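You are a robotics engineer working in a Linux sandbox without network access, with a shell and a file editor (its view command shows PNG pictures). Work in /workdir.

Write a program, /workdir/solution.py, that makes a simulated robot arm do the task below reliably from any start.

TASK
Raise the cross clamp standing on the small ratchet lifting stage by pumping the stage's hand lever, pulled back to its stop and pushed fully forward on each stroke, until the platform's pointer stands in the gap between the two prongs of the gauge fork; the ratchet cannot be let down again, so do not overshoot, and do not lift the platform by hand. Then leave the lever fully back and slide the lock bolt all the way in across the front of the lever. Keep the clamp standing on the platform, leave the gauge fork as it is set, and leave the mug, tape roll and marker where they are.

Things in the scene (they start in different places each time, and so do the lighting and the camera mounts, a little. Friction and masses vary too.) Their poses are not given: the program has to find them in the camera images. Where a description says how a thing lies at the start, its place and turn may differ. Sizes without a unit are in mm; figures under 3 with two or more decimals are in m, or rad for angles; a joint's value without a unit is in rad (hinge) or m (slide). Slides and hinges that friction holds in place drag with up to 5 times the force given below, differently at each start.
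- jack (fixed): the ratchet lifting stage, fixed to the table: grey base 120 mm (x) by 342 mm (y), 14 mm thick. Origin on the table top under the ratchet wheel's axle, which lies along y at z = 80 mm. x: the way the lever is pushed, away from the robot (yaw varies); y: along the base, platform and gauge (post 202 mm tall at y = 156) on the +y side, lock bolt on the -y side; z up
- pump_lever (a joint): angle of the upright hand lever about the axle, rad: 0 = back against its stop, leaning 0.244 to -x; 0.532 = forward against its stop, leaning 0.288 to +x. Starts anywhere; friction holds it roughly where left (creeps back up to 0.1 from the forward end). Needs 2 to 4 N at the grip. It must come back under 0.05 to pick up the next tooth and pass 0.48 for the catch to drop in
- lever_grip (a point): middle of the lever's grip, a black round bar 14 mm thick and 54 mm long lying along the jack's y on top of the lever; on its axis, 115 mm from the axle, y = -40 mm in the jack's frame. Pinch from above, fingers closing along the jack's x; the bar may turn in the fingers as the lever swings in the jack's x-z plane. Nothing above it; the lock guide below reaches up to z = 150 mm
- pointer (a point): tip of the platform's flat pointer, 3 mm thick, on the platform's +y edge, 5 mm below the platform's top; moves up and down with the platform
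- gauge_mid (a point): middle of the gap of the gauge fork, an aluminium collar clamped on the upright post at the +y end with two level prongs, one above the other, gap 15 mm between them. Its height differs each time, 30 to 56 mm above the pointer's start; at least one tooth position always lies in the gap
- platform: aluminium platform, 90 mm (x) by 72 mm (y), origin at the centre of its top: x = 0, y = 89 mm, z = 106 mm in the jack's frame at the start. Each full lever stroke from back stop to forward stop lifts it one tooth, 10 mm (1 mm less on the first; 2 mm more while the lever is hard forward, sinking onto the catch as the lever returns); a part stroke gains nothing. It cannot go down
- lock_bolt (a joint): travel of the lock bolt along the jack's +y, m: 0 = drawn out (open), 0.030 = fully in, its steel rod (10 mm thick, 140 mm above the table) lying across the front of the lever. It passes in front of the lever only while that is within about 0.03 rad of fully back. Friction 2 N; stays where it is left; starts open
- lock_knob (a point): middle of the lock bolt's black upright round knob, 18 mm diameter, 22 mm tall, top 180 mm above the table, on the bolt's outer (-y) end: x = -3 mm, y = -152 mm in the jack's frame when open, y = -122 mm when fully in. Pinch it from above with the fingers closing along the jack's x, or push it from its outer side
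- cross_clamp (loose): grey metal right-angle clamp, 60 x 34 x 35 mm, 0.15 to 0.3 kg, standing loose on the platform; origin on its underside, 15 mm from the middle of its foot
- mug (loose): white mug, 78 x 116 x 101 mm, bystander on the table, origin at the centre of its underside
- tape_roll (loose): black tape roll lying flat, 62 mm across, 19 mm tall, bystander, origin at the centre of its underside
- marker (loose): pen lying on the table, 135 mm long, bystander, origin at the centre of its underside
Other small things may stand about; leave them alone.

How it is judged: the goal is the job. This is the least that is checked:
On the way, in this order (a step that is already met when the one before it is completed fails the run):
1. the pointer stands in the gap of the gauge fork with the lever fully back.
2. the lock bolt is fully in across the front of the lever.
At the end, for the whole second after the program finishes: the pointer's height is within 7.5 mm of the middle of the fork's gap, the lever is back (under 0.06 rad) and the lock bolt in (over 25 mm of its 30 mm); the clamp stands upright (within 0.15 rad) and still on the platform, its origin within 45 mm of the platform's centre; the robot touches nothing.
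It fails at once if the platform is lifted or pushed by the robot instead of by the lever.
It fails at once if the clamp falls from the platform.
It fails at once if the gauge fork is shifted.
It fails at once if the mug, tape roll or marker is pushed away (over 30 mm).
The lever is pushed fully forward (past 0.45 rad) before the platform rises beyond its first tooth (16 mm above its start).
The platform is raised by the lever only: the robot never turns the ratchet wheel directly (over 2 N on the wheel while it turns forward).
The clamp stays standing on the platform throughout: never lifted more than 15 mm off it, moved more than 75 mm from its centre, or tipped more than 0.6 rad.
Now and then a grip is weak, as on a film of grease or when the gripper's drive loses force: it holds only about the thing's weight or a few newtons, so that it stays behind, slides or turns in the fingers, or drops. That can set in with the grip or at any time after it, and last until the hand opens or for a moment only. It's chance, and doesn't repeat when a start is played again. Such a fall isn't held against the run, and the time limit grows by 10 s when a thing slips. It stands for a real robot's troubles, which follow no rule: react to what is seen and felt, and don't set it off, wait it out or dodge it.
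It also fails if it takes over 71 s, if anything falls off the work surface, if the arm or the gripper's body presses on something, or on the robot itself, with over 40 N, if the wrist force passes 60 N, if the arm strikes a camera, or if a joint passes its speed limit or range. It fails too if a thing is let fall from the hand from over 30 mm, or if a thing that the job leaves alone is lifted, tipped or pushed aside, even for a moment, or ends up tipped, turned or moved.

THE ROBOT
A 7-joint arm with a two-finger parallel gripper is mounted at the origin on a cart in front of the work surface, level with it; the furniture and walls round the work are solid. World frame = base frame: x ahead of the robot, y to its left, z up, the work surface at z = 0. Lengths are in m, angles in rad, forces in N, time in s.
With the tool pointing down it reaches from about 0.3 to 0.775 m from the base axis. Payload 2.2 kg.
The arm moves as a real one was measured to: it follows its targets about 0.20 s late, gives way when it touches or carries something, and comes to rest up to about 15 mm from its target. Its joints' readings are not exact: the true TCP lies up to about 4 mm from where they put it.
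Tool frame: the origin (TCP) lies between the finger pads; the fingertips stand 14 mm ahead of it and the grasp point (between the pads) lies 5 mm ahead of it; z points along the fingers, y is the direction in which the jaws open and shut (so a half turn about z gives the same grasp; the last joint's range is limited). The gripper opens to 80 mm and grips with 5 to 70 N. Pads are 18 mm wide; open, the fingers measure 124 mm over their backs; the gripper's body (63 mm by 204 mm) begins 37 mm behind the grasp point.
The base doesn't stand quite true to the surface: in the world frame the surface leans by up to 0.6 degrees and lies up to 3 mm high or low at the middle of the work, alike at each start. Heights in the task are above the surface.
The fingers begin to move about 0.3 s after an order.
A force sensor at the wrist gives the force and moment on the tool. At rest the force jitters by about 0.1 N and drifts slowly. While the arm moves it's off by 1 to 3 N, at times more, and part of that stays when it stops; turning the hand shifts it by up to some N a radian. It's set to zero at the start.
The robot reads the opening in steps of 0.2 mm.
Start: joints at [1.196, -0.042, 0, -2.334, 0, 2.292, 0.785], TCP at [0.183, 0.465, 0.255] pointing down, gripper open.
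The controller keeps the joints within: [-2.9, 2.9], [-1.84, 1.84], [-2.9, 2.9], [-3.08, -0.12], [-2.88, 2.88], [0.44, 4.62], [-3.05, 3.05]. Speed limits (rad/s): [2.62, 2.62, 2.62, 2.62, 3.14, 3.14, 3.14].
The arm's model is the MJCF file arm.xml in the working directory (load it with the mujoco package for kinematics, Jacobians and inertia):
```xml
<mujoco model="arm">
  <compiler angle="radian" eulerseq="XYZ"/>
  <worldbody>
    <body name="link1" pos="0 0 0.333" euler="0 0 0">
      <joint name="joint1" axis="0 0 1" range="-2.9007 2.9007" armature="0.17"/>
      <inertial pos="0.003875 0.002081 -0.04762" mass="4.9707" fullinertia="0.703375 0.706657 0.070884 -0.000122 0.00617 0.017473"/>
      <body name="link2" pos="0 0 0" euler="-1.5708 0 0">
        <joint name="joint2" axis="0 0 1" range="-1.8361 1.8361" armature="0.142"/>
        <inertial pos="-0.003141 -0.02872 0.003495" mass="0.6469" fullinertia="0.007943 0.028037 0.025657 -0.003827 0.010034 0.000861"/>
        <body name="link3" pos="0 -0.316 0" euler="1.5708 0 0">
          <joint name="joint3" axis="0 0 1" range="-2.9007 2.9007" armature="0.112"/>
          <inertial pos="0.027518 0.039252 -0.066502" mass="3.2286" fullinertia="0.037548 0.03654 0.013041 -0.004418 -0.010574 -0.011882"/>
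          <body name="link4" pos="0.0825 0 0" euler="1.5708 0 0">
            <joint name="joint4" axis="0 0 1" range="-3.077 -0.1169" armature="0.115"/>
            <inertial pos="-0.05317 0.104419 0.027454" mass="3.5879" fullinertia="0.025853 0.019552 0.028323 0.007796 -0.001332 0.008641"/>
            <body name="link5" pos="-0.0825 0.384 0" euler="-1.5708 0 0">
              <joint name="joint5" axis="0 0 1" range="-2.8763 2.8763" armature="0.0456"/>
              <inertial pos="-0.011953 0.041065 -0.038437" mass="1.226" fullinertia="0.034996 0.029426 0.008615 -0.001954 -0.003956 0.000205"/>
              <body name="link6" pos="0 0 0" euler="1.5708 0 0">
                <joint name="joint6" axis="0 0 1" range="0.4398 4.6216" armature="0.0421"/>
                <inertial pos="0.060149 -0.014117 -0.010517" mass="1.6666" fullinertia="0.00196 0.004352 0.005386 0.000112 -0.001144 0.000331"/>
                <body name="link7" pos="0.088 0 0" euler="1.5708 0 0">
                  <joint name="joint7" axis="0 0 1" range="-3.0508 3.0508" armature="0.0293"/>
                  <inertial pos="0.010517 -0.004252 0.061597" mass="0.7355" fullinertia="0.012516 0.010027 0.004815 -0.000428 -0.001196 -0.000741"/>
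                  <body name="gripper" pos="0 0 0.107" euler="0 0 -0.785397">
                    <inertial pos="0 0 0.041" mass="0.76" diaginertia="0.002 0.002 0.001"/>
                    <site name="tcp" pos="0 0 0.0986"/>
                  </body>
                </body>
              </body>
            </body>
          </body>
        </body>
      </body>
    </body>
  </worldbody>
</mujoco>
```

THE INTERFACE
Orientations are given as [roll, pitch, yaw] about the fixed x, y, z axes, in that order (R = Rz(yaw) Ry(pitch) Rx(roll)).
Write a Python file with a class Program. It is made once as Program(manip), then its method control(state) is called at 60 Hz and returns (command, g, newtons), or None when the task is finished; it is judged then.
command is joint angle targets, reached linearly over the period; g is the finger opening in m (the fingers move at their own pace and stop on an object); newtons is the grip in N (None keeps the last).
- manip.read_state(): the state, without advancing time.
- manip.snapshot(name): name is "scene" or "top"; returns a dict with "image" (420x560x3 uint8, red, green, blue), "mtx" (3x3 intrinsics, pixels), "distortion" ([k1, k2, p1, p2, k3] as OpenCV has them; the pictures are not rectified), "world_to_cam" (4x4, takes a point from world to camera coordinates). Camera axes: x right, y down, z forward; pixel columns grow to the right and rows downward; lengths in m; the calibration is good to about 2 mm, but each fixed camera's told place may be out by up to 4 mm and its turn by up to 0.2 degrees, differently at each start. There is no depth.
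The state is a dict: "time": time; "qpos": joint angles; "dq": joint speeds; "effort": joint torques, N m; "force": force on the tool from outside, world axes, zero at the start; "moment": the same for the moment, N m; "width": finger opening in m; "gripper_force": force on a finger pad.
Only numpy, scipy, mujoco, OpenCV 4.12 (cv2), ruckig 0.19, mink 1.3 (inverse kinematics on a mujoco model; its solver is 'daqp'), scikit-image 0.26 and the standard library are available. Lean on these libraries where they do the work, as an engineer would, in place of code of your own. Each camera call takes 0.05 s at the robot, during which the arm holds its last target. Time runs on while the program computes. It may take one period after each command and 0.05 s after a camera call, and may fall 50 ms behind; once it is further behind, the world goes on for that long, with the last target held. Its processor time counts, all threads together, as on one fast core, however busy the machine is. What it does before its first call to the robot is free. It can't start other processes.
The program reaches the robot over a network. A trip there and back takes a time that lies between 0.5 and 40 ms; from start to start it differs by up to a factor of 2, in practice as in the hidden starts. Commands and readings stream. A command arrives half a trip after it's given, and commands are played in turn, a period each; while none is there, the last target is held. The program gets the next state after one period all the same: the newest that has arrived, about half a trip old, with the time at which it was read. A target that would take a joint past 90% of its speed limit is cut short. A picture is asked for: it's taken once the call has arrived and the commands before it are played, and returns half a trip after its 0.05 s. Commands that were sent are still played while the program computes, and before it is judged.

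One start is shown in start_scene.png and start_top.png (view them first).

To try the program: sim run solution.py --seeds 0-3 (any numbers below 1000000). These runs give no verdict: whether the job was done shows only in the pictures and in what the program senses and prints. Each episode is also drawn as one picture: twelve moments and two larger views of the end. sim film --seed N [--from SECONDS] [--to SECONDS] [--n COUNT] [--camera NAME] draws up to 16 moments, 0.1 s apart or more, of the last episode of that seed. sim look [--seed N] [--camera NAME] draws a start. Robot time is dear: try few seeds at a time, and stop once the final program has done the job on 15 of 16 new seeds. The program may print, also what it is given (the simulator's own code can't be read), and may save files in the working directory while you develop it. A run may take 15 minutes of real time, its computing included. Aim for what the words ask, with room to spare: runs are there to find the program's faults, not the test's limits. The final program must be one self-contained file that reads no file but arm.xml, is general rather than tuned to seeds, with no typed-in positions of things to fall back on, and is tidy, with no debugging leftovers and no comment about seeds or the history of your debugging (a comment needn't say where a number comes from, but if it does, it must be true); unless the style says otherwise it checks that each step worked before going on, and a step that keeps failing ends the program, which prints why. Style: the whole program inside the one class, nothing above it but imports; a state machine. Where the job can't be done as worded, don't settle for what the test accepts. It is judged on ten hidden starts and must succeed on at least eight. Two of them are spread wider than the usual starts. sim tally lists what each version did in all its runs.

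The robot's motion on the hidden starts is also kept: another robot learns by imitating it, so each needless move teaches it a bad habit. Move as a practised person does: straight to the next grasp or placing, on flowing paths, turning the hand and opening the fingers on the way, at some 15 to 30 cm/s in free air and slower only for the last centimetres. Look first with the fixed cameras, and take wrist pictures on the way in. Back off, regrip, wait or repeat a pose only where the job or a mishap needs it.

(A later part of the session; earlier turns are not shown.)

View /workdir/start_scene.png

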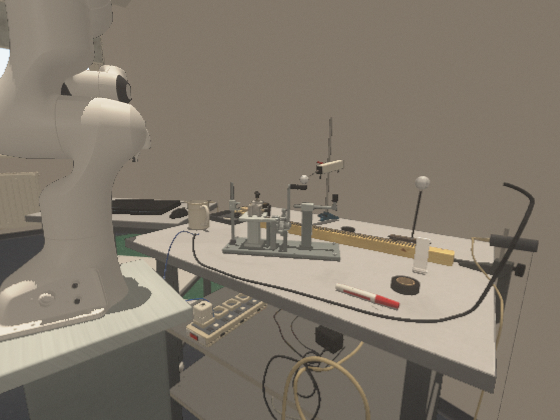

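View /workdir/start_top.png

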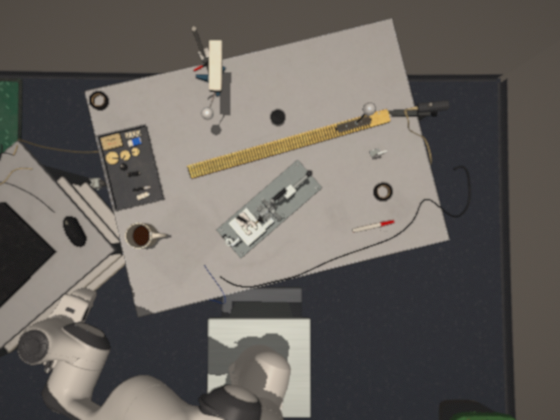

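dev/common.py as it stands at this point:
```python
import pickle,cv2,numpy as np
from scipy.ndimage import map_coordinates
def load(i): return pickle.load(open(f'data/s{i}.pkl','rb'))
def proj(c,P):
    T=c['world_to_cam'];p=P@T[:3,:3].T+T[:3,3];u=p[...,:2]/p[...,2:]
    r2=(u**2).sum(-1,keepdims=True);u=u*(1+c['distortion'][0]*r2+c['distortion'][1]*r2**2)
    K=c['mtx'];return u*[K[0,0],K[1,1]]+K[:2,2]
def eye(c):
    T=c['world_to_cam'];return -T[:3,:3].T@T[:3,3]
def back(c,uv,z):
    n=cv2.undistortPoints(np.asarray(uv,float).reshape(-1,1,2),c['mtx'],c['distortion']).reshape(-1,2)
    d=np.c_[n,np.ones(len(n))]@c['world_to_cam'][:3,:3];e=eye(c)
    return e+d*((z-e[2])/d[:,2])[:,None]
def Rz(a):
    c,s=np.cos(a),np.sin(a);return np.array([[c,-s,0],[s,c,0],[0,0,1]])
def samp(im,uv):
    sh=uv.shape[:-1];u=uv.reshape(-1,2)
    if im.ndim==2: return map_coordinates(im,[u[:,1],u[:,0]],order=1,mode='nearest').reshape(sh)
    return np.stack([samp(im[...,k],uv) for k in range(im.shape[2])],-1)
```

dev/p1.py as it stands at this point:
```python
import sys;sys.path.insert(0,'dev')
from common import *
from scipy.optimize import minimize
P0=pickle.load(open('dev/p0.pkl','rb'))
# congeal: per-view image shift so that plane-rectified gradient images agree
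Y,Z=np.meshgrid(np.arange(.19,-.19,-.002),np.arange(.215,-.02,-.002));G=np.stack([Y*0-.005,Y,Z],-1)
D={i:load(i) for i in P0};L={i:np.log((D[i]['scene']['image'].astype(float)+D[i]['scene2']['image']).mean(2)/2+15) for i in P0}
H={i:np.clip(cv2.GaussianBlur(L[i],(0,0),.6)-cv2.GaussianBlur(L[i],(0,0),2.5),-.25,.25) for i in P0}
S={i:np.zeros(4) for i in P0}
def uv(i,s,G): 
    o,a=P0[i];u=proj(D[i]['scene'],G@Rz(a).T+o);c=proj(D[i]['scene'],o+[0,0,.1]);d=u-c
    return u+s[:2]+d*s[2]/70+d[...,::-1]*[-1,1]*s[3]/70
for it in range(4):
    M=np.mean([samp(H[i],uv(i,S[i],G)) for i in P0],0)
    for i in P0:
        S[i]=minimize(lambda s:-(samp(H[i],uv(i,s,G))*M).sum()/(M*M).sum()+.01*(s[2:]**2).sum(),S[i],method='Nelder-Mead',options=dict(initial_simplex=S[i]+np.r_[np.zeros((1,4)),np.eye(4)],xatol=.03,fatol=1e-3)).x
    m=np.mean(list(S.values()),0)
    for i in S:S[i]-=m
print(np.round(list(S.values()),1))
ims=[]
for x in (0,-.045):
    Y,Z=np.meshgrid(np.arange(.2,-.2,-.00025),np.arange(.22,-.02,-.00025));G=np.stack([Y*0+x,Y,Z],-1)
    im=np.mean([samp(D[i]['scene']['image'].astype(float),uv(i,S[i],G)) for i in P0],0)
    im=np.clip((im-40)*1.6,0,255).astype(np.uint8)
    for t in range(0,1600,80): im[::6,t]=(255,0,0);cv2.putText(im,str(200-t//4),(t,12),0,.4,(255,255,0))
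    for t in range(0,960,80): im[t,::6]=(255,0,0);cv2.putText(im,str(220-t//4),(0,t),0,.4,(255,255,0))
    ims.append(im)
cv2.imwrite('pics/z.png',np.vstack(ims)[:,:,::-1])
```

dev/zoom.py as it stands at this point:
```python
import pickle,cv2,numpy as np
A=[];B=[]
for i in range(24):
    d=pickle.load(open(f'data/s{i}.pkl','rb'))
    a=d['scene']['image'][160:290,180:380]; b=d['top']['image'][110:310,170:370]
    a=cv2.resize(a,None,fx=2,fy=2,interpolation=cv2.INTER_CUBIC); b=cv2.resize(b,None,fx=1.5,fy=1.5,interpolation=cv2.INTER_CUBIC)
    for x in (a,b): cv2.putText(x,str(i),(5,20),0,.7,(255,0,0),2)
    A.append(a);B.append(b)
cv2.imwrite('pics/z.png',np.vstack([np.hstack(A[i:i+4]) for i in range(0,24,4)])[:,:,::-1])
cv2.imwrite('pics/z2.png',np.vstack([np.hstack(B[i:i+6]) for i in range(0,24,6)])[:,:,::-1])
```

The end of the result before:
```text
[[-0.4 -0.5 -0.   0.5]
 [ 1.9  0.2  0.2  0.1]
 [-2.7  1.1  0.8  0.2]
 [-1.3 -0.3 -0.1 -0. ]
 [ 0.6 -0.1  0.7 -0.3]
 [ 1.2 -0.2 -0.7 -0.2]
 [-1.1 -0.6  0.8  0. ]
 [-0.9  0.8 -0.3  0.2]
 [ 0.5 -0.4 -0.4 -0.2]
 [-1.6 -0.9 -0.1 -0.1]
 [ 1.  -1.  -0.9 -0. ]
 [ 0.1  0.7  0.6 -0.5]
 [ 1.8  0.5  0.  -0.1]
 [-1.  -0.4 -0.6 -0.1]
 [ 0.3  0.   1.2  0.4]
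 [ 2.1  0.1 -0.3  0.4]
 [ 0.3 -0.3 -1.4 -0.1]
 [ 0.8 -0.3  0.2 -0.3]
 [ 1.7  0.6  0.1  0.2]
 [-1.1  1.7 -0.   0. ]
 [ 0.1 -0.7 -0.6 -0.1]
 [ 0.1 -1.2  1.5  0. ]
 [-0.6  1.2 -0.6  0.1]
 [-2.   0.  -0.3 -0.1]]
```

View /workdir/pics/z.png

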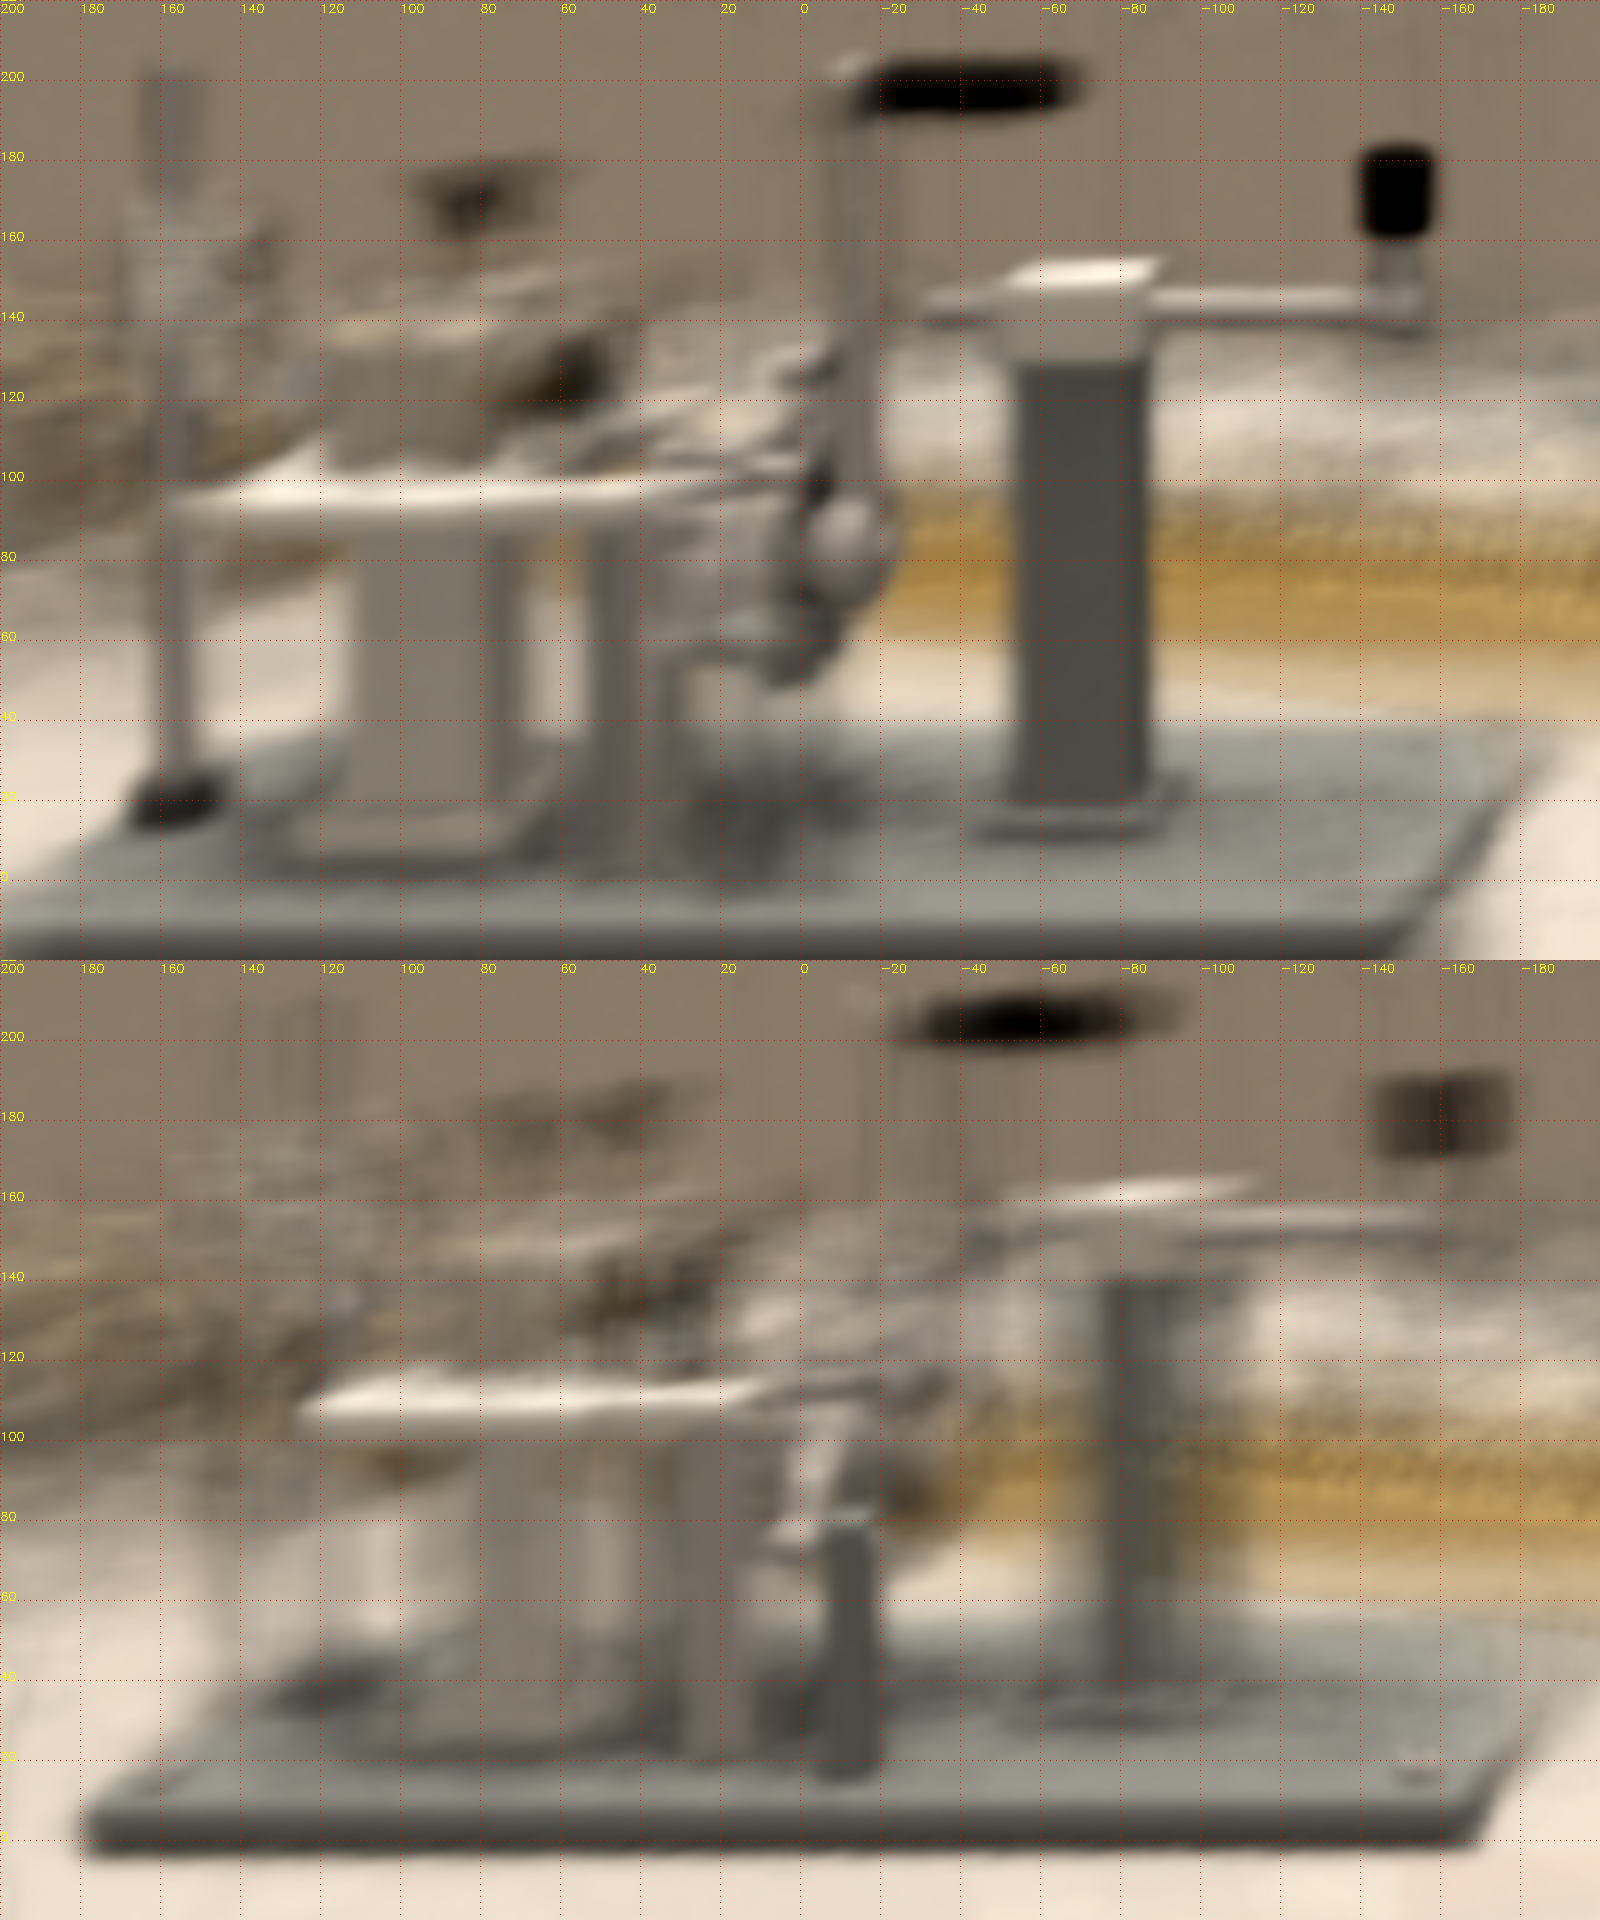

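```bash
cd /workdir; python -c "
import mujoco;print(mujoco.__version__);print(mujoco.mj_multiRay.__doc__)"
cat > dev/vis.py <<'E'
import sys;sys.path.insert(0,'dev')
from common import *
from scipy.optimize import least_squares
from scipy.spatial.transform import Rotation as Rot
from skimage.feature import peak_local_max
# name: (round axis or None, x0,x1,y0,y1,z0,z1, used for edges)
PARTS=dict(
 base=(None,-60,60,-171,171,0,14),
 pillar=(None,-13,7,-87,-57,14,129),
 guide=(None,-15,9,-88,-56,129,150),
 rod=(1,-8,2,-158,-34,135,145),
 knob=(2,-12,6,-161,-143,158,180),
 post=(2,-5,5,151,161,14,202),
 foot=(2,-10,10,146,166,14,20),
 column=(None,-16,16,73,105,22,98),
 platform=(None,-45,45,53,125,98,106),
 stop=(None,-50,-42,-17,-7,14,79),
)
OCC=dict(clamp=(None,-30,30,50,115,107,150),gear=(None,-45,35,-15,52,15,110),collar=(None,-15,30,132,168,118,172),cfoot=(None,-22,22,66,112,14,22))
def grip(a):
    x,z=115*np.sin(a-.244),80+115*np.cos(a-.244);return (1,x-7,x+7,-67,-13,z-7,z+7)
def edges(part,e,step=.005):
    ax=part[0];b=np.array(part[1:],float).reshape(3,2)/1000;c=b.mean(1);h=(b[:,1]-b[:,0])/2
    if ax is None: ax=2;ring=np.array([[1,1],[-1,1],[-1,-1],[1,-1.]])
    else: t=np.arange(16)*np.pi/8;ring=np.c_[np.cos(t),np.sin(t)]
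    u,v=(ax+1)%3,(ax+2)%3;n=len(ring)
    V=np.zeros((2,n,3));V[...,u]=ring[:,0];V[...,v]=ring[:,1];V[0,:,ax]=-1;V[1,:,ax]=1;V=V*h+c
    nx=np.roll(np.arange(n),-1);N=np.cross(V[0,nx]-V[0],V[1]-V[0]);side=((e-V[0])*N).sum(1)>0;cap=[e[ax]<b[ax,0],e[ax]>b[ax,1]]
    S=[]
    for i in range(n):
        for k in (0,1):
            if side[i] or cap[k]:S.append((V[k,i],V[k,nx[i]]))
        if side[i]!=side[i-1] or (n==4 and side[i]):S.append((V[0,i],V[1,i]))
    P=[];T=[]
    for a,b_ in S:
        l=np.linalg.norm(b_-a);m=max(1,min(40,int(l/step)));P.append(a+np.outer((np.arange(m)+.5)/m,b_-a));T.append(np.tile((b_-a)/l,(m,1)))
    return np.vstack(P),np.vstack(T)
def hidden(P,e,parts):
    b=np.array([p[1:] for p in parts],float).reshape(-1,3,2)/1000+[.0003,-.0003]
    t=(b[None]-P[:,None,:,None])/(e-P)[:,None,:,None]
    lo,hi=t.min(3).max(2),t.max(3).min(2)
    return (lo<hi)&(hi>0)
def outline(parts,e):
    P=[];T=[];I=[];allp={**parts,**OCC}
    for k,p in parts.items():
        a,b=edges(p,e);ok=~hidden(a,e,[q for n,q in allp.items() if n!=k]).any(1)
        P.append(a[ok]);T.append(b[ok]);I+=[k]*ok.sum()
    return np.vstack(P),np.vstack(T),np.array(I)
SIG=np.r_[1,1,.002,.007,.007,1,([.0023]*3+[.002]*3)*2]
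def cam(d,p,k):
    c=dict(d[k]);j=6 if k=='scene' else 12
    A=np.eye(4);A[:3,:3]=Rot.from_euler('zyx',p[[5,4,3]]).as_matrix();A[:3,3]=p[:3]
    B=np.eye(4);B[:3,:3]=Rot.from_rotvec(p[j+3:j+6]).as_matrix();B[:3,3]=p[j:j+3]
    c['world_to_cam']=B@c['world_to_cam']@A;return c
def logim(d,k):
    im=d[k]['image'].astype(np.float32)
    if k+'2' in d: im=(im+d[k+'2']['image'])/2
    return np.sqrt(im)
def normals(c,P,T):
    u=proj(c,P);t=proj(c,P+T*.001)-u;l=np.linalg.norm(t,axis=1,keepdims=True);t/=l
    return u,t[:,::-1]*[1,-1],l[:,0]*1000
def contrast(L,u,n): return np.linalg.norm(samp(L,u+.6*n)-samp(L,u-.6*n),axis=-1)
def fit(d,o,a,parts=PARTS,p=None):
    L={k:logim(d,k) for k in('scene','top')}
    first=p is None
    if first:p=np.zeros(18);p[:3]=o;p[5]=a
    M={}
    for k in L:
        c=cam(d,p,k);P,T,I=outline(parts,eye(c));u,n,l=normals(c,P,T);ok=l>150
        if k=='top':ok&=np.isin(I,['base','platform','knob','guide'])&(P[:,2]>.01)
        M[k]=P[ok],T[ok],I[ok]
    sh={k:0 for k in L}
    if first:
        u,n,_=normals(cam(d,p,'scene'),*M['scene'][:2]);g=np.mgrid[-5:5.1,-5:5.1].reshape(2,-1).T
        sh['scene']=g[np.minimum(contrast(L['scene'],u+g[:,None],n),1.5).mean(1).argmax()]
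    for r in (2,1.5,1.25,1):
        obs={}
        for k in L:
            u,n,_=normals(cam(d,p,k),*M[k][:2]);u=u+sh[k];sh[k]=0
            s=np.arange(-r-.25,r+.26,.25);C=contrast(L[k],u+s[:,None,None]*n,n)
            j=(C*np.exp(-.5*(s[:,None]/(1.5*r))**2)).argmax(0);W=np.maximum(C-.6*C.max(0),0)*(abs(s[:,None]-s[j])<1.1)+1e-9
            off=(W*s[:,None]).sum(0)/W.sum(0);w=np.minimum(C.max(0)/1.5,1)*(j>0)*(j<len(s)-1)
            obs[k]=u+off[:,None]*n,n,w
        def res(p): return [((proj(cam(d,p,k),M[k][0])-obs[k][0])*obs[k][1]).sum(1) for k in L]
        p0=p*(SIG==1)
        def f(p):
            r_=[np.arctan(x/.6)*.6*obs[k][2]/.8 for x,k in zip(res(p),L)]
            return np.r_[np.concatenate(r_),(p-p0)/SIG]
        p=least_squares(f,p,x_scale=.003,max_nfev=6).x
    return p,M,obs,res(p)
if __name__=='__main__':
    P0=pickle.load(open('dev/p0.pkl','rb'));out={}
    for i,(o,a) in P0.items():
        d=load(i);p,M,obs,r=fit(d,o,a);out[i]=p
        print(i,(p[:3]*1000).round(1),np.degrees(p[3:6]).round(2),(p[6:]/SIG[6:]).round(1),[np.median(abs(x)).round(2) for x in r])
    pickle.dump(out,open('dev/p2.pkl','wb'))
E
cat > dev/stack.py <<'E'
import sys;sys.path.insert(0,'dev')
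from vis import *
P=pickle.load(open('dev/p2.pkl','rb'));D={i:load(i) for i in P}
ims=[]
for x in (-.003,-.045):
    Y,Z=np.meshgrid(np.arange(.2,-.2,-.00025),np.arange(.22,-.02,-.00025));G=np.stack([Y*0+x,Y,Z],-1)
    im=np.mean([samp(D[i]['scene']['image'].astype(float),proj(cam(D[i],P[i],'scene'),G)) for i in P],0)
    im=np.clip((im-40)*1.6,0,255).astype(np.uint8)
    for t in range(0,1600,80): im[::6,t]=(255,0,0);cv2.putText(im,str(200-t//4),(t,12),0,.4,(255,255,0))
    for t in range(0,960,80): im[t,::6]=(255,0,0);cv2.putText(im,str(220-t//4),(0,t),0,.4,(255,255,0))
    ims.append(im)
cv2.imwrite('pics/z.png',np.vstack(ims)[:,:,::-1])
A=[]
for i in P:
    Y,Z=np.meshgrid(np.arange(.185,.115,-.00025),np.arange(.21,.09,-.00025));G=np.stack([Y*0-.01,Y,Z],-1)
    u=proj(cam(D[i],P[i],'scene'),G).astype(np.float32)
    im=cv2.remap((logim(D[i],'scene')**2),u[...,0],u[...,1],cv2.INTER_NEAREST);im=np.clip((im-20)*1.3,0,255).astype(np.uint8)
    for t in range(40,480,40): im[t,:12]=(255,0,0);cv2.putText(im,str(210-t//4),(0,t),0,.35,(255,255,0))
    cv2.putText(im,str(i),(200,20),0,.7,(255,0,0),2);A.append(im)
cv2.imwrite('pics/z2.png',np.vstack([np.hstack(A[i:i+6]) for i in range(0,24,6)])[:,:,::-1])
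E
time python dev/vis.py; python dev/stack.py
```

View /workdir/pics/z.png

View /workdir/pics/z2.png

```text
3.10.0
mj_multiRay(m: mujoco._structs.MjModel, d: mujoco._structs.MjData, pnt: typing.Annotated[numpy.typing.NDArray[numpy.float64], "[3, 1]"], vec: typing.Annotated[numpy.typing.NDArray[numpy.float64], "[m, 1]"], geomgroup: typing.Annotated[numpy.typing.NDArray[numpy.uint8], "[6, 1]"] | None, flg_static: bool, bodyexclude: typing.SupportsInt | typing.SupportsIndex, geomid: typing.Annotated[numpy.typing.NDArray[numpy.int32], "[m, 1]", "flags.writeable"], dist: typing.Annotated[numpy.typing.NDArray[numpy.float64], "[m, 1]", "flags.writeable"], normal: typing.Annotated[numpy.typing.NDArray[numpy.float64], "[m, 1]", "flags.writeable"] | None, nray: typing.SupportsInt | typing.SupportsIndex, cutoff: typing.SupportsFloat | typing.SupportsIndex) -> None

Intersect multiple rays emanating from a single point, compute normals if given. Similar semantics to mj_ray, but vec, normal and dist are arrays. Geoms further than cutoff are ignored.

0 [524.5 -27.1   2.1] [-0.22 -0.08 14.46] [-0.  -0.6 -0.6  0.7  0.  -0.1 -0.3 -0.3 -0.4  0.3 -0.2 -0. ] [np.float64(0.35), np.float64(0.39)]
1 [5.278e+02 5.500e+01 4.000e-01] [-0.06 -0.42 18.86] [ 0.7 -0.2  0.3  0.3  0.7 -0.2 -0.2  0.7 -0.2 -0.9 -0.3 -0.2] [np.float64(0.42), np.float64(0.23)]
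2 [ 512.2 -156.9    1.6] [-0.28 -0.16 16.89] [-0.4  0.3 -0.   0.  -0.2  0.   0.2 -0.5 -1.1  0.6  0.7 -0.2] [np.float64(0.35), np.float64(0.42)]
3 [574.6 -89.    0.8] [-0.47 -0.08 15.38] [-0.3 -0.2  0.5  0.2 -0.6 -0.6  0.6  0.  -0.3 -0.4  0.9  0.5] [np.float64(0.48), np.float64(0.38)]
4 [508.    7.2   0.9] [-0.43 -0.24 16.3 ] [ 0.2 -0.6  0.   0.3 -0.2 -0.4  0.   0.2  0.  -0.4  0.   0.4] [np.float64(0.33), np.float64(0.4)]
5 [ 538.7 -170.3    0.8] [-0.08 -0.35 39.31] [ 0.1 -0.2  0.7 -0.  -0.2 -0.8  0.5  0.5 -0.4 -0.9  0.2  0.4] [np.float64(0.46), np.float64(0.29)]
6 [493.4 -10.8   1.6] [-0.37 -0.06 18.35] [-0.2 -0.6  0.3  0.5 -0.2 -0.2  0.4  0.1 -0.4 -0.3  0.8  0.1] [np.float64(0.36), np.float64(0.33)]
7 [ 4.883e+02 -1.650e+01 -1.000e-01] [-0.24 -0.33 20.79] [-0.2  0.1  0.2 -0.1 -0.1 -0.1  0.3  0.  -0.1  0.1  0.5  0. ] [np.float64(0.38), np.float64(0.31)]
8 [477.2   0.6   1.7] [-0.25 -0.51 31.88] [ 0.1 -0.3  0.4  0.3 -0.1 -0.5  0.3  0.3 -0.7 -0.5  0.2  0.3] [np.float64(0.4), np.float64(0.29)]
9 [505.    9.2   2. ] [-0.15 -0.37 40.9 ] [-0.5 -0.7 -0.6  0.7 -0.7 -0.4  0.  -0.7 -0.4  0.9  0.1  0.3] [np.float64(0.35), np.float64(0.36)]
10 [470.9  12.2   2.4] [-2.000e-02 -4.300e-01  3.755e+01] [ 0.1 -0.9  0.   0.5 -0.1 -0.5  0.1  0.2 -0.5 -0.2 -0.3  0.3] [np.float64(0.39), np.float64(0.27)]
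11 [ 5.229e+02 -1.120e+02  3.000e-01] [-0.37 -0.22 20.58] [ 0.2 -0.4  0.6 -0.1 -0.2 -0.3  0.4  0.6 -0.  -0.5  0.4  0.3] [np.float64(0.43), np.float64(0.23)]
12 [ 5.331e+02 -1.293e+02  4.000e-01] [-0.15 -0.58 39.95] [ 0.2 -0.1  0.2  0.  -0.1 -0.6  0.   0.3 -0.2 -0.3 -0.2  0.4] [np.float64(0.37), np.float64(0.48)]
13 [513.3 -78.9   1.4] [-0.23 -0.37 38.2 ] [-0.3 -0.4 -0.   0.3 -0.3 -0.3  0.2 -0.2 -0.4  0.3  0.3  0.2] [np.float64(0.38), np.float64(0.41)]
14 [ 458.3 -118.2    1.7] [-0.14 -0.28 16.77] [ 0.2 -0.6  0.1  0.2 -0.1 -0.3  0.1  0.2 -0.4 -0.2 -0.1  0.3] [np.float64(0.44), np.float64(0.34)]
15 [514.2 -91.6   1. ] [-0.21 -0.22 21.45] [ 0.5 -0.2  0.1  0.1  0.4 -0.3 -0.2  0.5 -0.4 -0.7 -0.4  0.1] [np.float64(0.46), np.float64(0.3)]
16 [454.8  31.7   0.7] [-0.43 -0.38 41.13] [ 0.1 -0.2  0.6  0.2 -0.  -0.4  0.4  0.5 -0.4 -0.7  0.6  0.2] [np.float64(0.33), np.float64(0.33)]
17 [ 490.8 -100.     0.6] [-0.33 -0.29 32.02] [ 0.2 -0.6  0.3  0.4  0.1 -0.4  0.2  0.5  0.1 -0.7  0.3  0.2] [np.float64(0.35), np.float64(0.39)]
18 [498.8 117.4   0.8] [-0.11 -0.31 24.43] [ 0.4  0.  -0.2 -0.   0.  -0.5 -0.4  0.2 -0.4 -0.3 -0.8  0.4] [np.float64(0.46), np.float64(0.29)]
19 [ 5.097e+02  6.280e+01 -5.000e-01] [-0.2  -0.3  16.22] [-0.2  0.3 -0.2 -0.2 -0.2 -0.2 -0.1 -0.3  0.1  0.4 -0.   0.1] [np.float64(0.45), np.float64(0.29)]
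20 [466.7  53.9   0.8] [-0.34 -0.48 36.56] [-0.3 -1.   0.9  0.5  0.1 -0.4  1.   0.5  0.3 -0.5  1.  -0.2] [np.float64(0.37), np.float64(0.33)]
21 [476.7  -6.2   3. ] [ 0.08 -0.29 17.59] [ 0.2 -1.  -0.4  0.9 -0.4 -0.1 -0.2 -0.  -0.7  0.2 -0.2  0.6] [np.float64(0.47), np.float64(0.27)]
22 [ 511.7 -105.4    0.6] [-0.39 -0.23 29.72] [-0.1  0.2  0.1 -0.3 -0.1 -0.3  0.1 -0.1 -0.6  0.2  0.2  0.1] [np.float64(0.38), np.float64(0.38)]
23 [480.2  40.6   1. ] [-0.27 -0.33 17.61] [-0.2 -0.5  0.2  0.3 -0.6 -0.2  0.4  0.  -0.2  0.2  0.6  0.4] [np.float64(0.33), np.float64(0.23)]

real	0m3.650s
user	0m13.171s
sys	0m0.207s
```

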